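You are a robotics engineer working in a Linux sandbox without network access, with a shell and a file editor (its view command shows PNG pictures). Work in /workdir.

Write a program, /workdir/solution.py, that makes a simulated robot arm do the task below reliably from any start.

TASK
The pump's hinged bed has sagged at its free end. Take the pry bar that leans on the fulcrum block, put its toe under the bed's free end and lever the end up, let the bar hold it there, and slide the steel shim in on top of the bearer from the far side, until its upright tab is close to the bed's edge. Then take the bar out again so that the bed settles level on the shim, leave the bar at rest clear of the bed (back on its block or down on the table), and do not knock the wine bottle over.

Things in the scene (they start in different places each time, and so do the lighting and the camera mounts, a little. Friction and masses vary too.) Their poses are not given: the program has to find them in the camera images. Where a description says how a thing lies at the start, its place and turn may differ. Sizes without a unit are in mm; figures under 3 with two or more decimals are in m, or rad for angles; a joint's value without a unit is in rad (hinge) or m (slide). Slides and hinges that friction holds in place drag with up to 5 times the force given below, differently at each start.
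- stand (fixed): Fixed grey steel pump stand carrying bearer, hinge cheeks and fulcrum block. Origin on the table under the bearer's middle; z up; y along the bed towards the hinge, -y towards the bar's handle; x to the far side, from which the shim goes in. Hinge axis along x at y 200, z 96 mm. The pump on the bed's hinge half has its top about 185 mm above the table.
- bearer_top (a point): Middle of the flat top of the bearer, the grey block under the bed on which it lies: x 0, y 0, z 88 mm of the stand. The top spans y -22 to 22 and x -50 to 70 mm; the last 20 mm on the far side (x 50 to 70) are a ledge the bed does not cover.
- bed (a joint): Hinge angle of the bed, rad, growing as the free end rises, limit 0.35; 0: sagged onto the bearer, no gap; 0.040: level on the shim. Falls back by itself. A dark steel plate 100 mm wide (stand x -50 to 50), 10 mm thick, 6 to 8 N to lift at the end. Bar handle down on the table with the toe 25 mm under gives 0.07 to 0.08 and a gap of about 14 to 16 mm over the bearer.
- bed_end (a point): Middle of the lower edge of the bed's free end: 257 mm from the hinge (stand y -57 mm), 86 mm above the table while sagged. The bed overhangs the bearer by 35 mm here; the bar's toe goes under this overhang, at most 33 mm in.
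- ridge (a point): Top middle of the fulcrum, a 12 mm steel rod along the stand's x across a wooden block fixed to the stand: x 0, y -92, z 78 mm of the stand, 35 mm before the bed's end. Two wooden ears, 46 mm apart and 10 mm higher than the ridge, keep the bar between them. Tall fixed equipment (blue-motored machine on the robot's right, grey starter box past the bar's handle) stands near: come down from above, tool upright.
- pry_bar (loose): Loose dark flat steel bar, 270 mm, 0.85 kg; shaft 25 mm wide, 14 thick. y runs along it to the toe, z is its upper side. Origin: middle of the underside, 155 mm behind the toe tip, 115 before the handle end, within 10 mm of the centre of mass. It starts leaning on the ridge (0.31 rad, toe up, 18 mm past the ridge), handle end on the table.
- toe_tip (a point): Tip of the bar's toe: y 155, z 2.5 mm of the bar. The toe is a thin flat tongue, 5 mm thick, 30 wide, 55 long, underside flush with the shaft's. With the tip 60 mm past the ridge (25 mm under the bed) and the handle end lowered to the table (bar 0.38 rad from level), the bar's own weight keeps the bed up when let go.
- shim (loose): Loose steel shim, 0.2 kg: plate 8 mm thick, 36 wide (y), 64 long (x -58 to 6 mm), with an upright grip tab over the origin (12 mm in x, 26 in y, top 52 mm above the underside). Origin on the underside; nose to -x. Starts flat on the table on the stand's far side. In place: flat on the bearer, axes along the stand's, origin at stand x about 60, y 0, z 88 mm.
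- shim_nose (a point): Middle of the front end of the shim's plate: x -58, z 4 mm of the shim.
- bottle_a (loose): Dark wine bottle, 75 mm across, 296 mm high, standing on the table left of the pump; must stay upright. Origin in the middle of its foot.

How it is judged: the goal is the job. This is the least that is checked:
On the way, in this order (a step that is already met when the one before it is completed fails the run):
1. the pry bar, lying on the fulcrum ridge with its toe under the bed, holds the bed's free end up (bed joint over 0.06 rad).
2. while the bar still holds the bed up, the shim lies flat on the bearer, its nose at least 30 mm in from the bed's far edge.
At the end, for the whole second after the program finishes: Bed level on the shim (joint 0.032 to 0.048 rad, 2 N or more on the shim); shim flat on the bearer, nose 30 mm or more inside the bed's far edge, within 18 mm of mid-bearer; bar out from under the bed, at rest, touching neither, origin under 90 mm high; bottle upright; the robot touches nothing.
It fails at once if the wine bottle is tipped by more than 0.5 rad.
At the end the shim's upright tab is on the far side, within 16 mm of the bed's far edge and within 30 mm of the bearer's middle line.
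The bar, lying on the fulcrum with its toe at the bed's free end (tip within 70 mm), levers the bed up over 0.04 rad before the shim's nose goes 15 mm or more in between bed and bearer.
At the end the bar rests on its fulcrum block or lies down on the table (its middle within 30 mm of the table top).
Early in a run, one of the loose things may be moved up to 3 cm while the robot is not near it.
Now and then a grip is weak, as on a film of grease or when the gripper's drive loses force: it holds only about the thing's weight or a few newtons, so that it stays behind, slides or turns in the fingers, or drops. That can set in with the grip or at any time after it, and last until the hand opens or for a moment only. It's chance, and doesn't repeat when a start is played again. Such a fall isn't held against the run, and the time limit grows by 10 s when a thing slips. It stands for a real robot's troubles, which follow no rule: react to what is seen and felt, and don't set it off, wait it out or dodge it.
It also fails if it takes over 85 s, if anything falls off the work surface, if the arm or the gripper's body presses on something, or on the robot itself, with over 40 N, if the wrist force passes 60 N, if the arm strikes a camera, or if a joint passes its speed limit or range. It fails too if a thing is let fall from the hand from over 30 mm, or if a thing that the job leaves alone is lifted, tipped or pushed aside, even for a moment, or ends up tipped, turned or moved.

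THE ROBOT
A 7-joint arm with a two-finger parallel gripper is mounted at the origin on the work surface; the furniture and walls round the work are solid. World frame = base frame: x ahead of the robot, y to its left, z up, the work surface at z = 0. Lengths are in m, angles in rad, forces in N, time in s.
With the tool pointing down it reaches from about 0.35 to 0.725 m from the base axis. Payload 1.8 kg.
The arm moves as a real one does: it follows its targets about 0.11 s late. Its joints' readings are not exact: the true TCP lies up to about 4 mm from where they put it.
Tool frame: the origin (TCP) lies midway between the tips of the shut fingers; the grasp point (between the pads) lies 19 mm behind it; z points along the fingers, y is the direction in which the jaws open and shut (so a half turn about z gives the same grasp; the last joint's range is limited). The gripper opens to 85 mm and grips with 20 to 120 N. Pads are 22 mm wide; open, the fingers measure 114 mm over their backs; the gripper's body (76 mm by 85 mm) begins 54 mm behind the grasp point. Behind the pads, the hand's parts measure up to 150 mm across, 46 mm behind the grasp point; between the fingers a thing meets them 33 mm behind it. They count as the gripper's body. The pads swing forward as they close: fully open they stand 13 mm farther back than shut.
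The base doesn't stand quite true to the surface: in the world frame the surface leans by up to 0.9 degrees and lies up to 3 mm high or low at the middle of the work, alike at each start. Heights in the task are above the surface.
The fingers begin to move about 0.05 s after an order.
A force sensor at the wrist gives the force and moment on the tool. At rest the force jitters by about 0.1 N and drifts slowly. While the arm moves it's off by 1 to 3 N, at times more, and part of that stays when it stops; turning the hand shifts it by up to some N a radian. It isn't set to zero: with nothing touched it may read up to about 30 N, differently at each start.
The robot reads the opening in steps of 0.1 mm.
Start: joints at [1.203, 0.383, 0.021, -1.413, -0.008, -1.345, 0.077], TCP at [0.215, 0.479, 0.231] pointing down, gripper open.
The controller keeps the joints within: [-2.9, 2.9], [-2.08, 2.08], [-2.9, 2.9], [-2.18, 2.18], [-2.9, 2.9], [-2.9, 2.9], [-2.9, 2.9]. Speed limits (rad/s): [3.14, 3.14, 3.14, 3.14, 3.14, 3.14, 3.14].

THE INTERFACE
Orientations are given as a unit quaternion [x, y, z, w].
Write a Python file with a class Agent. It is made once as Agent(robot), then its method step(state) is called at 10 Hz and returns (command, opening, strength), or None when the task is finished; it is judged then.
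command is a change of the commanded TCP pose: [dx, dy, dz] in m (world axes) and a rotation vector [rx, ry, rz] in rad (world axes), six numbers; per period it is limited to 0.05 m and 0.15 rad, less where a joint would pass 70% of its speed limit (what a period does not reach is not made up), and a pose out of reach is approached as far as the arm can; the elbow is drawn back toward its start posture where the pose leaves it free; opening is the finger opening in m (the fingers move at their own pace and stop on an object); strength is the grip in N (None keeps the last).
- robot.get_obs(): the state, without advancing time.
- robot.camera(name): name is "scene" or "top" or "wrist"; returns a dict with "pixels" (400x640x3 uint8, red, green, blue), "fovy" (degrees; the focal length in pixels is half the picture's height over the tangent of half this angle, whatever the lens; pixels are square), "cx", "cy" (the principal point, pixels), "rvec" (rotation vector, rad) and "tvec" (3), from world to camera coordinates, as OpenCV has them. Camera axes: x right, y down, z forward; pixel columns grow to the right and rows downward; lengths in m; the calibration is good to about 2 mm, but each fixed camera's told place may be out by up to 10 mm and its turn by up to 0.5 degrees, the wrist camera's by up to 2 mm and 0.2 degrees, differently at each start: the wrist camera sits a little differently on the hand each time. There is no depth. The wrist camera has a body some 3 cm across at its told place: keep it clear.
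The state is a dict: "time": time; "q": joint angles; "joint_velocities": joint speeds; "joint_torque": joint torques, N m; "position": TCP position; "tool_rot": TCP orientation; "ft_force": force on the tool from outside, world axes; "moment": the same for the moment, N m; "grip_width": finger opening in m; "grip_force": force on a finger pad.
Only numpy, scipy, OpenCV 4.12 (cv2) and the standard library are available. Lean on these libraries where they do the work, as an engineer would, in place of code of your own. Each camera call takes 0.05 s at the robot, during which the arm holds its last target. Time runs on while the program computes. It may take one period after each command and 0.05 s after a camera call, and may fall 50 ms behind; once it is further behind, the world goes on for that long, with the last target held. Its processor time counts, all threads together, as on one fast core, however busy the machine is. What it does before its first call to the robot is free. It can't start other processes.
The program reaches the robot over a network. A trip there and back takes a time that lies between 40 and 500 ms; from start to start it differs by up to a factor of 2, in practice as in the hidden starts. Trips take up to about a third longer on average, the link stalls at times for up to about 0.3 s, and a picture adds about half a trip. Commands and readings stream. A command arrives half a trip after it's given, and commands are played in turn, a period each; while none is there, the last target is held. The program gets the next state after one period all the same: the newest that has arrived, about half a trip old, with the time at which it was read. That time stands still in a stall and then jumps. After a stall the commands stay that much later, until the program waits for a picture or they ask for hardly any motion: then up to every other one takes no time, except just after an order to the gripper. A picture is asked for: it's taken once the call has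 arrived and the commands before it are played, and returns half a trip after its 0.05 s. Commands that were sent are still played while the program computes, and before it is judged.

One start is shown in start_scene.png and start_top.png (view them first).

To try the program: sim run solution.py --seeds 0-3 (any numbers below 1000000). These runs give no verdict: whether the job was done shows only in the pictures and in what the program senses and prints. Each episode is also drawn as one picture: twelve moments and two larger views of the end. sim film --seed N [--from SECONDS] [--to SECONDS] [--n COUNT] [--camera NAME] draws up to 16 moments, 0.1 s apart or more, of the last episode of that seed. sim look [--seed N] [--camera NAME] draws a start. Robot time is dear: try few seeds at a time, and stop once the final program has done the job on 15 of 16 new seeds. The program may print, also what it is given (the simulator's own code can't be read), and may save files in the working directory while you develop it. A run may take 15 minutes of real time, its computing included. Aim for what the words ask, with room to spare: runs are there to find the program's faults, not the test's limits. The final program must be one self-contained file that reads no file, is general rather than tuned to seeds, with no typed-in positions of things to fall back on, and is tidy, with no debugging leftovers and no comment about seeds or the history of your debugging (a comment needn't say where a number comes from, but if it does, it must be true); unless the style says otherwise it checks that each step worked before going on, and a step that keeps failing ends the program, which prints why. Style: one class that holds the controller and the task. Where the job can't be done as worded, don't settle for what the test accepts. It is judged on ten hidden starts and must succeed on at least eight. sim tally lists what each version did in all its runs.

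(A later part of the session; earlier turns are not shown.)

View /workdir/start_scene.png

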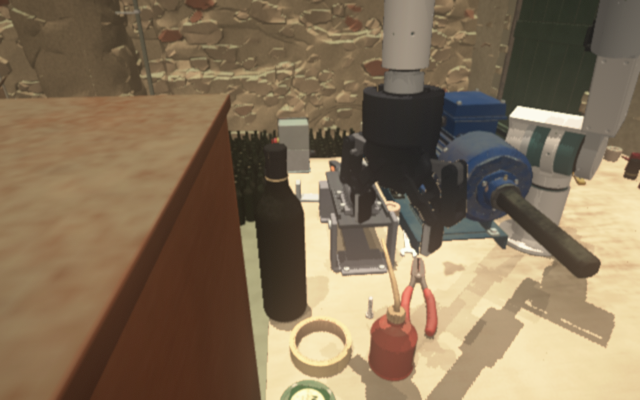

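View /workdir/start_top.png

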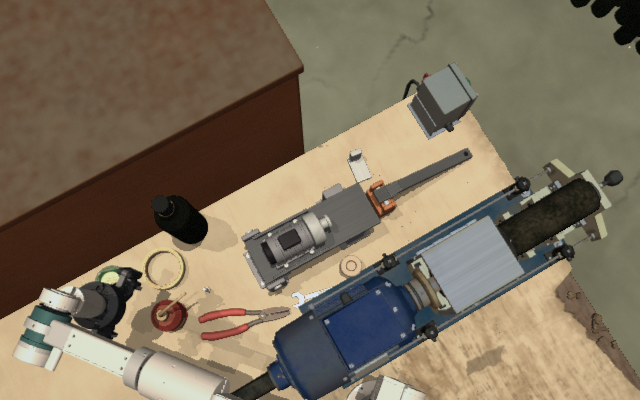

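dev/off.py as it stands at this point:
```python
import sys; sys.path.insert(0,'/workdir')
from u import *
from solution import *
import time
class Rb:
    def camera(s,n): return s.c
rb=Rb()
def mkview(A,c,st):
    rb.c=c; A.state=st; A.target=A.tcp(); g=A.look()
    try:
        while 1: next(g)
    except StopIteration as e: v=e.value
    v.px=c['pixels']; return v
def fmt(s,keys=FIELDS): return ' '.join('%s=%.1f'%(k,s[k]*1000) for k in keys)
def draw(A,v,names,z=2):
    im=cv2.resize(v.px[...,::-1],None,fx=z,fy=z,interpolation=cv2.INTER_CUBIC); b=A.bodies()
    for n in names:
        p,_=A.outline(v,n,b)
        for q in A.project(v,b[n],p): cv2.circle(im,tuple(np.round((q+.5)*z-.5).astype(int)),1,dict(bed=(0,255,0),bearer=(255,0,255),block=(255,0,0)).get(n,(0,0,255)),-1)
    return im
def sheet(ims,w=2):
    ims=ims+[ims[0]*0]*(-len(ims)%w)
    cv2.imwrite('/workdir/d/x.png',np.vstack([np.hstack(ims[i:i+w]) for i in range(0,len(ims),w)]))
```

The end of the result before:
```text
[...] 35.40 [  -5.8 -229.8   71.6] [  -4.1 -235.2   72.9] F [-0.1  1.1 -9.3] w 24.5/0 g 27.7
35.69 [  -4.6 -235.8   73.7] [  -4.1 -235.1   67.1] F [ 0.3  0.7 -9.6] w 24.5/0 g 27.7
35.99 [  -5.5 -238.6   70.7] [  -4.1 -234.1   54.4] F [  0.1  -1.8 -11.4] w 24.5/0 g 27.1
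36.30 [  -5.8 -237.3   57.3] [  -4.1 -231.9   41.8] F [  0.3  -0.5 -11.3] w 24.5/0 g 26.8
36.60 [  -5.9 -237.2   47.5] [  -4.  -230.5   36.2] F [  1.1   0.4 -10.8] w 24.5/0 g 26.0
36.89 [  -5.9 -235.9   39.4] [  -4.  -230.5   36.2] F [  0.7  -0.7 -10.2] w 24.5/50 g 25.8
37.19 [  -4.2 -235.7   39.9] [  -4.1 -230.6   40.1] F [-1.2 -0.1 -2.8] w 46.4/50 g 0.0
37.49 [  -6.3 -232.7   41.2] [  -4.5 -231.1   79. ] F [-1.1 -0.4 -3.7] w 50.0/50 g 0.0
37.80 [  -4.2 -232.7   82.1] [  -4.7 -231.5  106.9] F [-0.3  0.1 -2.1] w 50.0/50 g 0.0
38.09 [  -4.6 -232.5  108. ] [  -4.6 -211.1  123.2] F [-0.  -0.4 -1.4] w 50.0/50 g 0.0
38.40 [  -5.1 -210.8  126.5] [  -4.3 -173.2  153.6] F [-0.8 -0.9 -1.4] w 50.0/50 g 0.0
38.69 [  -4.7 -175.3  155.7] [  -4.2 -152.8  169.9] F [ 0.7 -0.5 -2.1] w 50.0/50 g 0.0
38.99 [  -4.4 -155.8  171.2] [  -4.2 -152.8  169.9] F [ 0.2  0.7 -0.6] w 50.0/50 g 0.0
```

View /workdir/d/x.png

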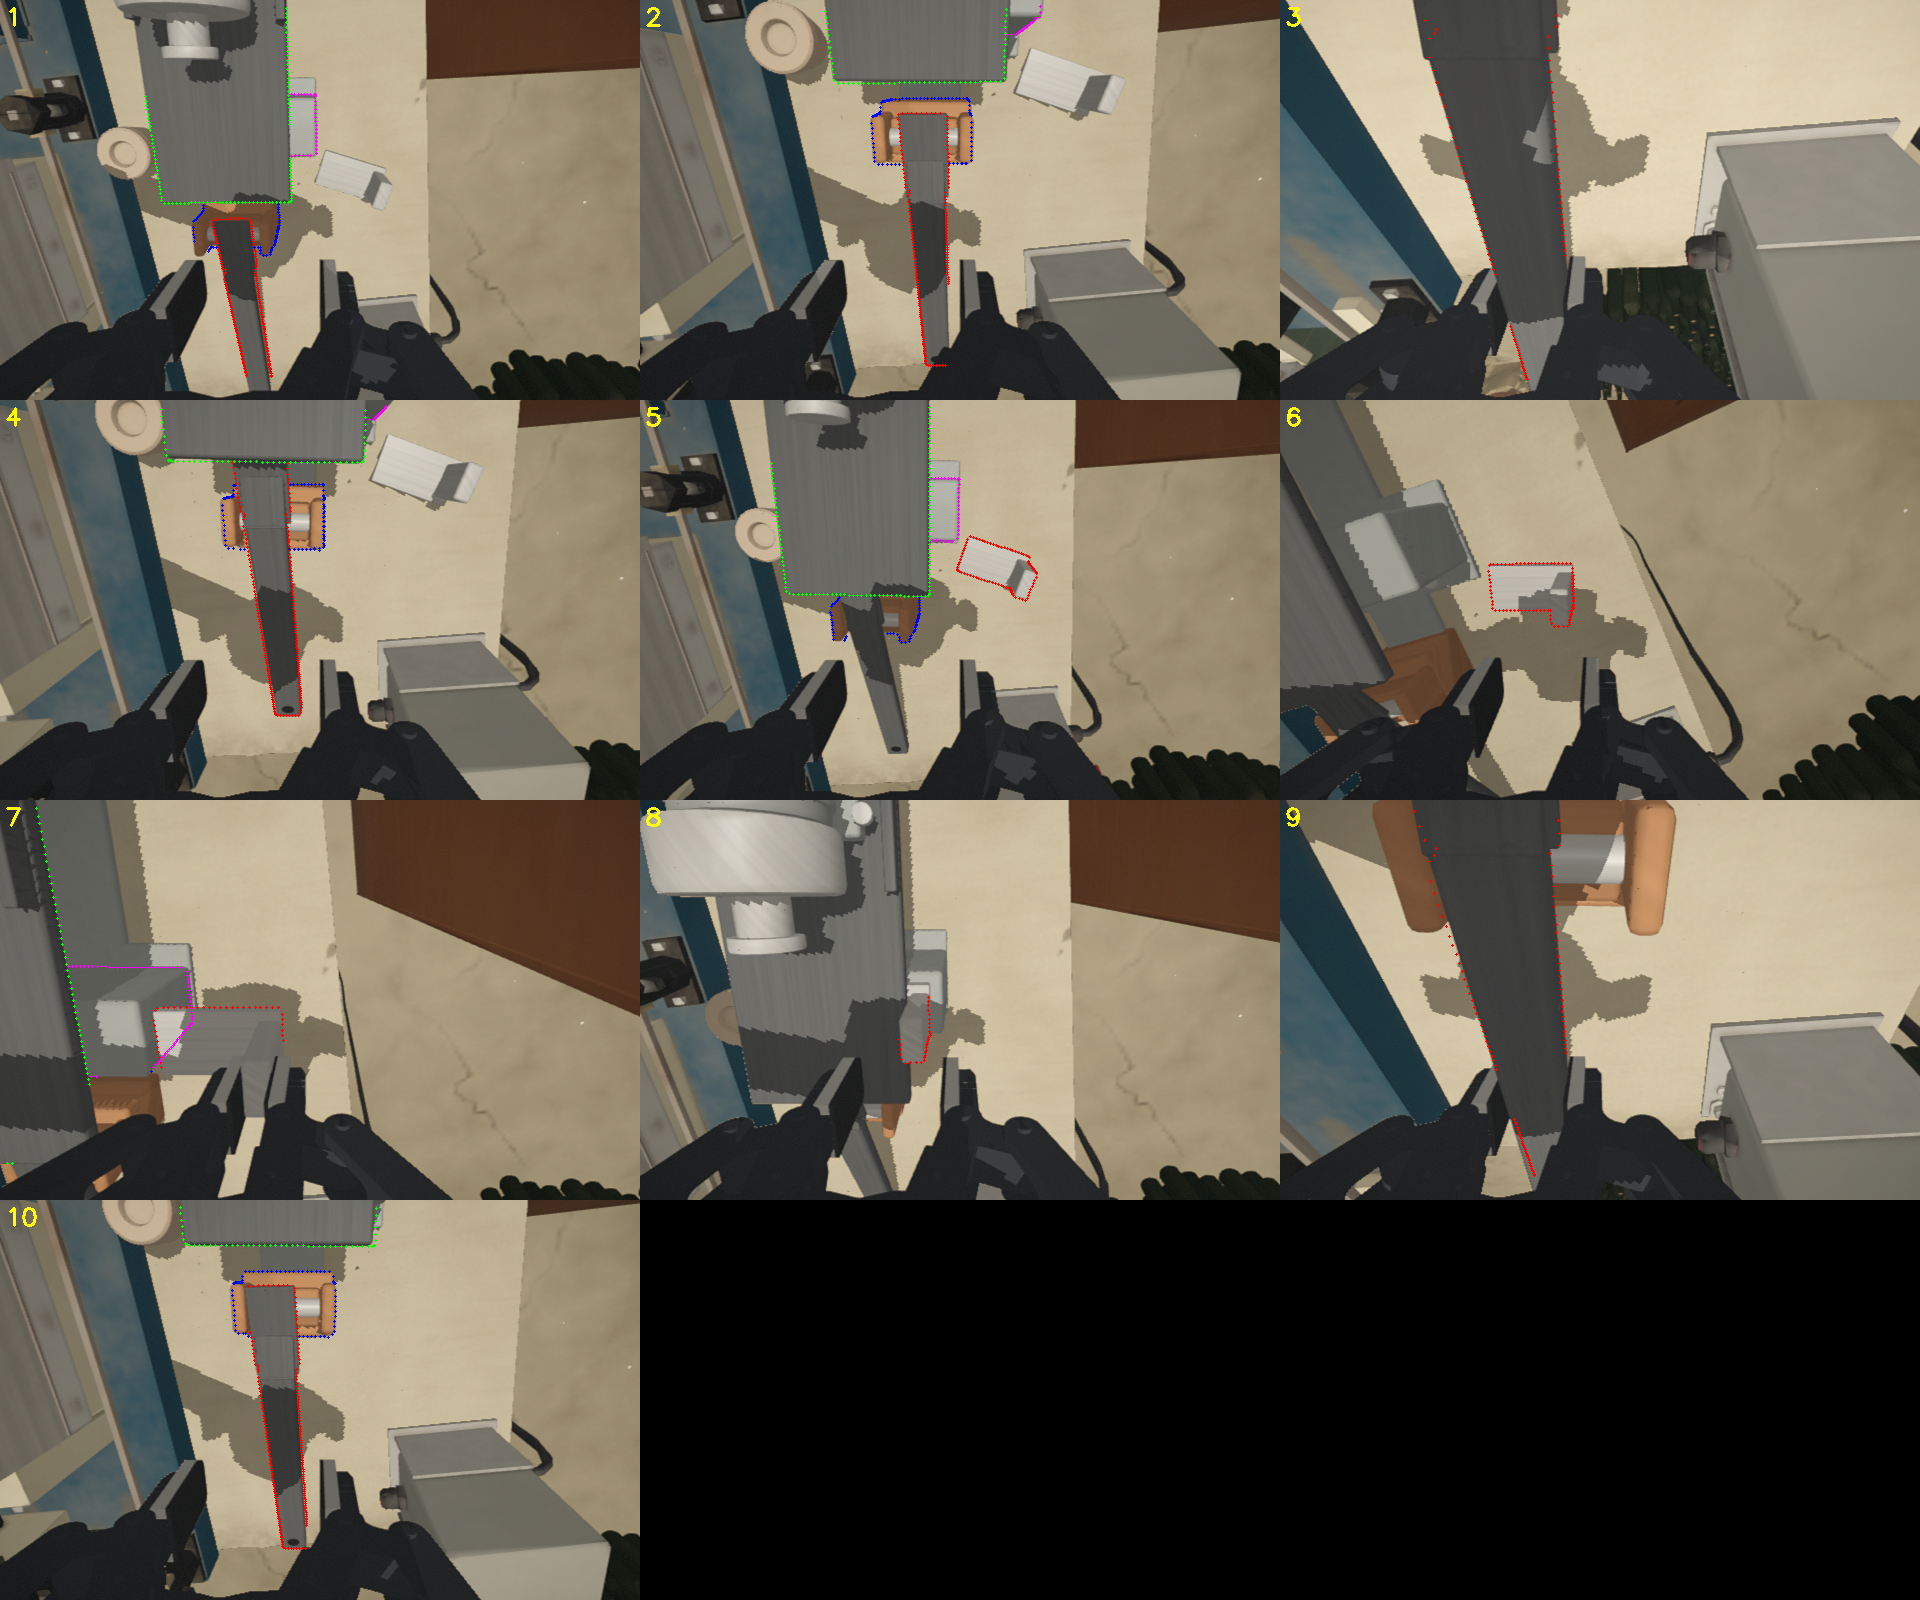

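```bash
cd /workdir; python3 - <<'E'
import sys; sys.path.insert(0,'dev')
from off import *
L=pickle.load(open(sorted(glob.glob('d/r_*'))[-1],'rb'))
S=np.linalg.inv(Agent(rb).bodies(L['fits'][3][4])['block'])
np.set_printoptions(precision=2)
for st,T,op in L['st']:
    t=st['time']
    if 10.1<t<14.9 or 25<t<26.5 or 18.9<t<19.8:
        e=(R.from_quat(st['tool_rot'])*R.from_matrix(T[:3,:3]).inv()).as_rotvec()
        print('%.2f'%t,((S@np.r_[st['position'],1])[:3]*1000).round(1),((S@T)[:3,3]*1000).round(1),(S[:3,:3]@e*1000).round(),(S[:3,:3]@(st['ft_force']-L['st'][60][0]['ft_force'])).round(1),st['joint_velocities'])
E
python3 -c "import matplotlib"
```

View /workdir/pics/film_15_0.png

```text
10.17 [   2.5 -229.7   60.2] [   1.9 -233.8   73.1] [89. -3. -7.] [  0.    0.5 -11.6] [ 0.37 -0.04 -0.3  -0.16 -0.27  0.21  0.35]
10.27 [   2.6 -229.7   64.5] [   1.9 -233.8   75.8] [77. -4. -8.] [ -0.4  -0.3 -12.1] [ 0.34 -0.02 -0.28 -0.14 -0.25  0.18  0.34]
10.38 [   2.8 -229.5   68.7] [   1.9 -233.7   77.6] [60. -6. -9.] [  0.1  -0.9 -12.1] [ 0.3  -0.01 -0.25 -0.12 -0.23  0.15  0.3 ]
10.47 [   2.9 -229.8   72.1] [   1.9 -233.7   78.2] [40. -5. -7.] [  0.5  -0.7 -11.9] [ 0.25 -0.   -0.22 -0.09 -0.24  0.13  0.21]
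10.57 [   3.4 -230.6   75.4] [   1.9 -233.7   78.2] [20. -4. -2.] [ -0.   -1.2 -11.8] [ 0.18  0.   -0.15 -0.06 -0.16  0.09  0.16]
10.67 [   3.7 -230.8   77.4] [   1.9 -233.7   78.2] [ 8. -3.  0.] [  0.3  -1.2 -11.6] [ 0.09  0.   -0.07 -0.03 -0.08  0.04  0.08]
10.78 [   3.9 -230.9   78. ] [   1.9 -233.7   78.2] [ 3. -4.  1.] [  0.3  -0.7 -12.2] [-0.   -0.   -0.01 -0.01 -0.04  0.01  0.05]
10.88 [   2.8 -232.2   78.5] [   1.9 -233.7   78.2] [ 1. -3. -0.] [  0.2  -1.  -12.1] [-0.03 -0.    0.   -0.   -0.    0.    0.02]
11.12 [   0.3 -235.    79. ] [   0.3 -234.4   79.1] [ 1. -0. -0.] [  0.   -1.1 -12. ] [ 0.01 -0.    0.01  0.    0.06  0.   -0.03]
11.22 [   0.6 -234.4   78.8] [   0.4 -232.6   79.4] [ 4. -1. -3.] [ -0.    0.1 -13.3] [-0.   -0.    0.    0.   -0.04  0.01  0.02]
11.32 [   0.1 -235.3   79.4] [   0.4 -230.    79.8] [ 5. -1. -4.] [ -0.   -1.2 -12.4] [ 0.01 -0.01 -0.01 -0.03 -0.02  0.    0.06]
11.42 [  -0.2 -233.8   79.1] [   0.5 -226.5   80.3] [ 9. -1. -6.] [ -0.8  -2.1 -12.9] [ 0.07 -0.01  0.   -0.04 -0.01  0.02  0.06]
11.52 [   2.  -229.5   78.7] [   0.5 -222.5   80.7] [14. -2. -3.] [  0.1  -1.1 -13. ] [ 0.12 -0.02 -0.02 -0.06 -0.03  0.03  0.09]
11.62 [   3.  -225.1   79. ] [   0.5 -218.1   81.2] [15. -2. -2.] [ -0.2  -0.9 -11.8] [ 0.13 -0.02 -0.07 -0.07 -0.06  0.03  0.1 ]
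11.72 [   2.7 -222.4   79.8] [   0.5 -213.5   81.6] [15. -2. -3.] [ -0.1  -1.6 -12.2] [ 0.15 -0.02 -0.09 -0.09 -0.09  0.03  0.14]
11.82 [   2.1 -218.9   80.5] [   0.5 -209.    81.9] [14. -2. -4.] [ -0.5  -1.6 -12.2] [ 0.17 -0.02 -0.08 -0.09 -0.06  0.04  0.13]
11.93 [   2.3 -213.8   80.9] [   0.5 -204.6   82.2] [13. -2. -3.] [  0.2  -1.7 -12.2] [ 0.17 -0.02 -0.08 -0.1  -0.07  0.04  0.14]
12.03 [   2.4 -209.2   81.3] [   0.5 -200.6   82.3] [12. -2. -3.] [ -0.1  -1.5 -12.8] [ 0.17 -0.02 -0.08 -0.09 -0.07  0.03  0.13]
12.12 [   2.3 -205.2   81.6] [   0.5 -197.1   82.4] [11. -2. -3.] [  0.2  -1.3 -12.3] [ 0.16 -0.02 -0.07 -0.09 -0.07  0.03  0.13]
12.22 [   2.2 -200.7   81.8] [   0.4 -194.4   82.4] [ 9. -2. -2.] [ -0.1  -0.9 -12.1] [ 0.14 -0.02 -0.06 -0.08 -0.06  0.02  0.11]
12.32 [   2.2 -197.3   81.9] [   0.4 -192.7   82.4] [ 7. -2. -2.] [  0.2  -0.9 -12.7] [ 0.12 -0.02 -0.05 -0.07 -0.05  0.02  0.1 ]
12.43 [   2.1 -194.    82. ] [   0.4 -192.1   82.5] [ 5. -2. -1.] [ -0.1  -0.4 -12.7] [ 0.09 -0.01 -0.03 -0.05 -0.04  0.01  0.08]
12.53 [   2.  -191.9   82. ] [   0.4 -192.1   81.8] [-4. -2.  0.] [  0.1  -0.5 -12.6] [ 0.05 -0.01 -0.02 -0.03 -0.03  0.01  0.05]
12.62 [   2.  -190.7   82. ] [   0.4 -192.3   79.9] [-23.  -2.   1.] [  0.1  -0.9 -12.5] [ 0.01 -0.01 -0.   -0.01  0.    0.    0.  ]
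12.72 [   2.  -190.7   82.4] [   0.4 -192.5   77.1] [-51.  -3.   1.] [ -0.4  -1.3 -12.6] [-0.06 -0.03  0.06  0.01 -0.05 -0.02 -0.06]
12.82 [   1.1 -189.1   80.3] [   0.4 -192.6   73.4] [-75.   4.  12.] [ -0.9  -0.9 -11.8] [-0.24 -0.04  0.24  0.02  0.3  -0.14 -0.38]
12.93 [  -0.2 -188.1   76.1] [   0.4 -192.6   69.2] [-88.   3.   4.] [ -0.4  -0.8 -12.8] [-0.39 -0.06  0.32  0.12  0.15 -0.14 -0.21]
13.02 [  -0.1 -190.    74.2] [   0.4 -192.3   64.5] [-109.    3.    4.] [  0.4  -2.1 -11.8] [-0.48 -0.05  0.39  0.15  0.33 -0.19 -0.46]
13.12 [  -0.8 -190.1   69.9] [   0.4 -191.8   59.7] [-118.    3.    2.] [ -0.4   0.1 -11.6] [-0.53 -0.03  0.44  0.17  0.37 -0.23 -0.48]
13.22 [  -1.1 -190.1   64.9] [   0.4 -191.1   54.9] [-119.    4.    1.] [ -0.4  -0.1 -12.6] [-0.56  0.    0.46  0.19  0.43 -0.27 -0.54]
13.32 [  -1.  -189.2   60.8] [   0.4 -190.2   50.3] [-119.    4.    3.] [-0.9  1.5 -9.3] [-0.56  0.01  0.44  0.21  0.46 -0.29 -0.56]
13.43 [  -0.9 -188.3   57.9] [   0.4 -189.2   46.2] [-113.    2.    4.] [-1.5  4.1 -6.9] [-0.52  0.02  0.4   0.22  0.42 -0.32 -0.55]
13.52 [  -0.6 -187.3   54.3] [   0.3 -188.2   42.6] [-107.    2.    8.] [-1.8  5.  -7.6] [-0.48  0.07  0.37  0.22  0.38 -0.3  -0.52]
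13.62 [  -0.2 -186.    49.8] [   0.3 -187.4   39.9] [-88.   2.  13.] [-2.1  4.7 -7.9] [-0.4   0.09  0.31  0.2   0.33 -0.29 -0.43]
13.72 [  -0.1 -184.9   46.4] [   0.3 -186.8   38.1] [-70.   2.  15.] [-1.8  5.6 -6.8] [-0.34  0.09  0.25  0.18  0.28 -0.26 -0.31]
13.82 [  -0.  -183.6   43. ] [   0.3 -186.5   37.5] [-42.   2.  16.] [-2.4  5.5 -5.9] [-0.24  0.08  0.18  0.14  0.21 -0.2  -0.23]
13.93 [   0.  -182.8   40.9] [   0.3 -186.5   37.5] [-18.   2.  16.] [-2.3  5.4 -5.1] [-0.15  0.06  0.11  0.09  0.13 -0.13 -0.15]
14.02 [   0.  -182.3   39.8] [   0.3 -186.5   37.5] [-6.  2. 17.] [-2.2  6.  -4.8] [-0.07  0.03  0.05  0.04  0.06 -0.06 -0.06]
14.12 [   0.1 -182.1   39.4] [   0.3 -186.5   37.5] [-2.  3. 17.] [-2.   5.6 -4.9] [-0.01  0.    0.01  0.01  0.01 -0.01 -0.02]
14.22 [   0.1 -182.1   39.4] [   0.3 -186.5   37.5] [-1.  3. 18.] [-1.9  5.9 -5.2] [ 0.    0.    0.    0.   -0.   -0.   -0.01]
14.32 [   1.  -191.5   42.5] [   0.3 -186.5   37.5] [-22.  -1.  22.] [-0.9 -0.7  1. ] [-0.14  0.02  0.02  0.05  0.32  0.21  0.03]
14.41 [  -0.9 -190.9   41.5] [   0.3 -186.6   41.4] [-13.   1.   7.] [-1.7 -0.2  0.3] [-0.03  0.01  0.02  0.03  0.32  0.02  0.02]
14.53 [   0.9 -187.6   39.9] [   0.2 -186.7   51.4] [-7. -1.  6.] [ 0.1  0.2 -0.8] [ 0.01  0.01  0.01  0.    0.05 -0.05  0.  ]
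14.62 [   0.7 -186.6   40.2] [   0.1 -186.9   65.1] [-4.  2.  5.] [-0.2 -0.4 -1.3] [-0.    0.   -0.    0.05  0.   -0.09  0.  ]
14.71 [  -0.1 -185.6   43.1] [  -0.1 -187.1   80. ] [2. 4. 1.] [-0.2  0.6 -2. ] [-0.02 -0.1   0.01  0.07  0.01 -0.2   0.  ]
14.82 [  -1.  -187.7   55.5] [  -0.2 -187.3   93.6] [-1.  5.  0.] [-1.   0.4 -0.6] [ 0.01 -0.19  0.    0.12 -0.12 -0.3  -0.02]
18.97 [124.8 -67.1 138.7] [129.7 -68.4 133. ] [-1. -1. 22.] [ 2.6  0.6 -1.7] [ 0.02  0.18 -0.01  0.13  0.    0.04  0.23]
19.07 [128.7 -67.4 134.5] [129.7 -68.4 133. ] [ 0. -1.  7.] [ 2.1  0.4 -1.2] [ 0.01  0.07  0.    0.05 -0.01  0.02  0.1 ]
19.17 [129.6 -68.  133.4] [129.7 -68.4 133. ] [-1.  0.  2.] [ 2.5  0.2 -0.7] [-0.    0.01 -0.    0.01 -0.01  0.    0.02]
19.48 [130.2 -67.3 133.3] [130.1 -67.3 129.7] [-0. -0. -0.] [ 2.3  0.5 -1. ] [-0.   -0.    0.01  0.   -0.01 -0.    0.  ]
19.58 [130.2 -67.6 133.3] [130.1 -67.3 120.4] [-0. -0. -1.] [ 2.4  0.4 -0.7] [-0.01  0.01  0.01  0.   -0.01  0.02  0.  ]
19.68 [131.8 -68.3 131.9] [130.  -67.3 107.6] [-2. -4. -2.] [ 2.4  1.  -0.5] [-0.01  0.03  0.01 -0.03 -0.03  0.13  0.  ]
19.77 [132.  -68.7 125.9] [129.9 -67.3  93.7] [-2. -4. -3.] [ 2.4  0.3 -0.3] [-0.01  0.08  0.   -0.15  0.01  0.2   0.  ]
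25.09 [139.7  -5.6 126.9] [130.1  -5.5 124.9] [-1. -3.  0.] [ 0.3  0.4 -3.1] [ 0.   -0.   -0.01  0.    0.04  0.   -0.01]
25.19 [139.5  -5.6 126.5] [125.4  -5.5 124.9] [-1. -4.  1.] [ 0.7  0.  -2. ] [ 0.   -0.   -0.02 -0.06 -0.03  0.04 -0.02]
25.30 [135.1  -5.7 123.7] [120.   -5.5 124.9] [ 0.  2. -0.] [-0.1 -0.3 -2.8] [ 0.   -0.06 -0.03 -0.13  0.04  0.05 -0.03]
25.39 [131.4  -5.4 123.6] [114.   -5.4 124.9] [ 1.  2. -0.] [ 0.1  0.5 -2.7] [-0.   -0.09 -0.03 -0.15  0.01  0.06 -0.03]
25.49 [128.2  -5.6 124.4] [107.8  -5.3 124.9] [ 0. -4.  1.] [ 4.8 -0.3 -3.3] [ 0.01 -0.11 -0.01 -0.14  0.02  0.14 -0.08]
25.59 [127.   -4.4 126. ] [101.2  -5.3 124.9] [ -3. -14.  14.] [10.3 -2.3 -5. ] [ 0.05 -0.11 -0.03 -0.15 -0.02  0.14 -0.1 ]
25.70 [113.5  -0.2 124.2] [ 94.7  -5.2 124.9] [10.  6. -3.] [-2.7  2.8 -1.8] [-0.03 -0.09 -0.05 -0.23 -0.06  0.14  0.71]
25.78 [110.3  -5.2 125. ] [ 88.2  -5.2 124.9] [-7.  0.  6.] [ 1.3 -0.4 -2.4] [ 0.02 -0.12 -0.07 -0.21 -0.2   0.08 -0.14]
25.78 [110.3  -5.2 125. ] [ 81.9  -5.1 124.9] [-7.  0.  6.] [ 1.3 -0.4 -2.4] [ 0.02 -0.12 -0.07 -0.21 -0.2   0.08 -0.14]
26.00 [ 94.7  -8.7 125.1] [ 76.   -5.1 124.9] [-4.  3.  4.] [-0.8 -0.4 -2.4] [-0.   -0.06 -0.01 -0.09  0.05 -0.03 -0.  ]
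26.08 [ 92.6  -5.6 124.5] [ 70.5  -5.  124.9] [3. 3. 1.] [-0.4  0.8 -2. ] [ 0.   -0.06 -0.   -0.12  0.11  0.15  0.  ]
26.19 [ 88.9  -5.7 124.9] [ 65.8  -5.  124.9] [-2. -1. -5.] [-0.7  0.  -3.2] [ 0.01 -0.11 -0.05 -0.19  0.04  0.05 -0.07]
26.30 [ 81.9  -5.5 124.7] [ 61.8  -4.9 124.9] [-0. -0. -5.] [ 0.5  0.5 -3.2] [-0.   -0.11 -0.04 -0.18 -0.04  0.07 -0.06]
26.40 [ 75.7  -6.6 124.9] [ 58.8  -4.9 124.9] [-0. -0. -6.] [ 0.5 -0.8 -2.6] [ 0.   -0.1  -0.05 -0.17 -0.04  0.06 -0.05]
Traceback (most recent call last):
  File "<string>", line 1, in <module>
    import matplotlib
ModuleNotFoundError: No module named 'matplotlib'
```

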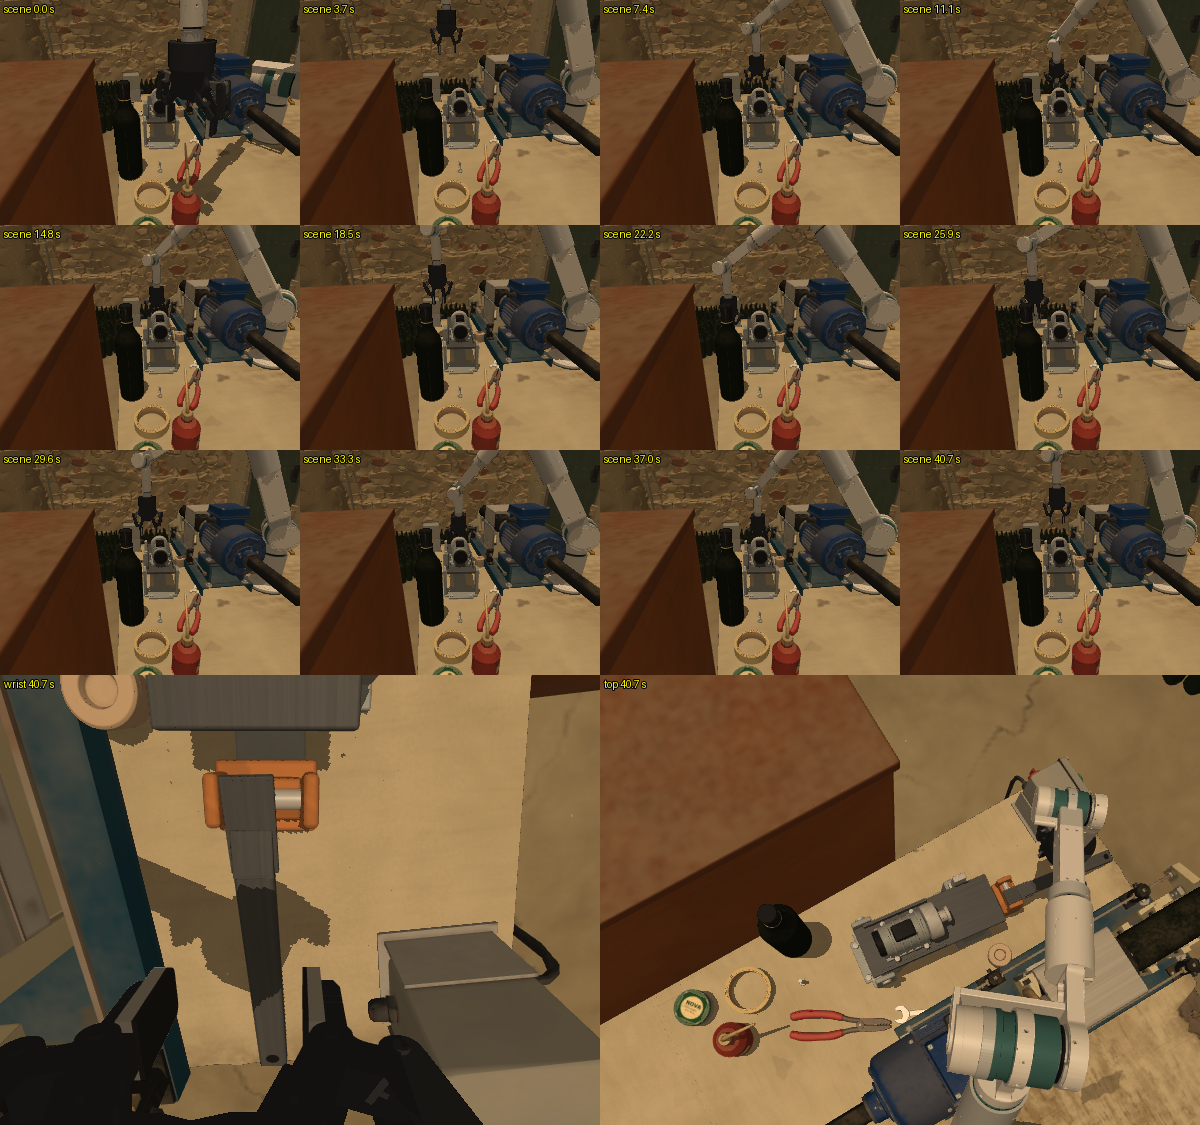

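```bash
cd /workdir; cat > dev/z.py <<'E'
from off import *
L=pickle.load(open(sorted(glob.glob('d/r_*'))[-1],'rb'))
A=Agent(rb); ims=[]
for fi,x,y in [(2,130,60),(5,170,30),(14,70,130),(13,70,130)]:
    views,names,k,before,after,m,t=L['fits'][fi]; v=views[0]
    rb.c=L['shots'][v[0]][1]; V=A.picture('w'); V.tool,V.hand,V.px=v[1],v[2],rb.c['pixels']; A.scene=after
    ims.append(draw(A,V,names,4)[y*4:y*4+720,x*4:x*4+920])
sheet(ims)
E
python3 dev/z.py
```

View /workdir/d/x.png

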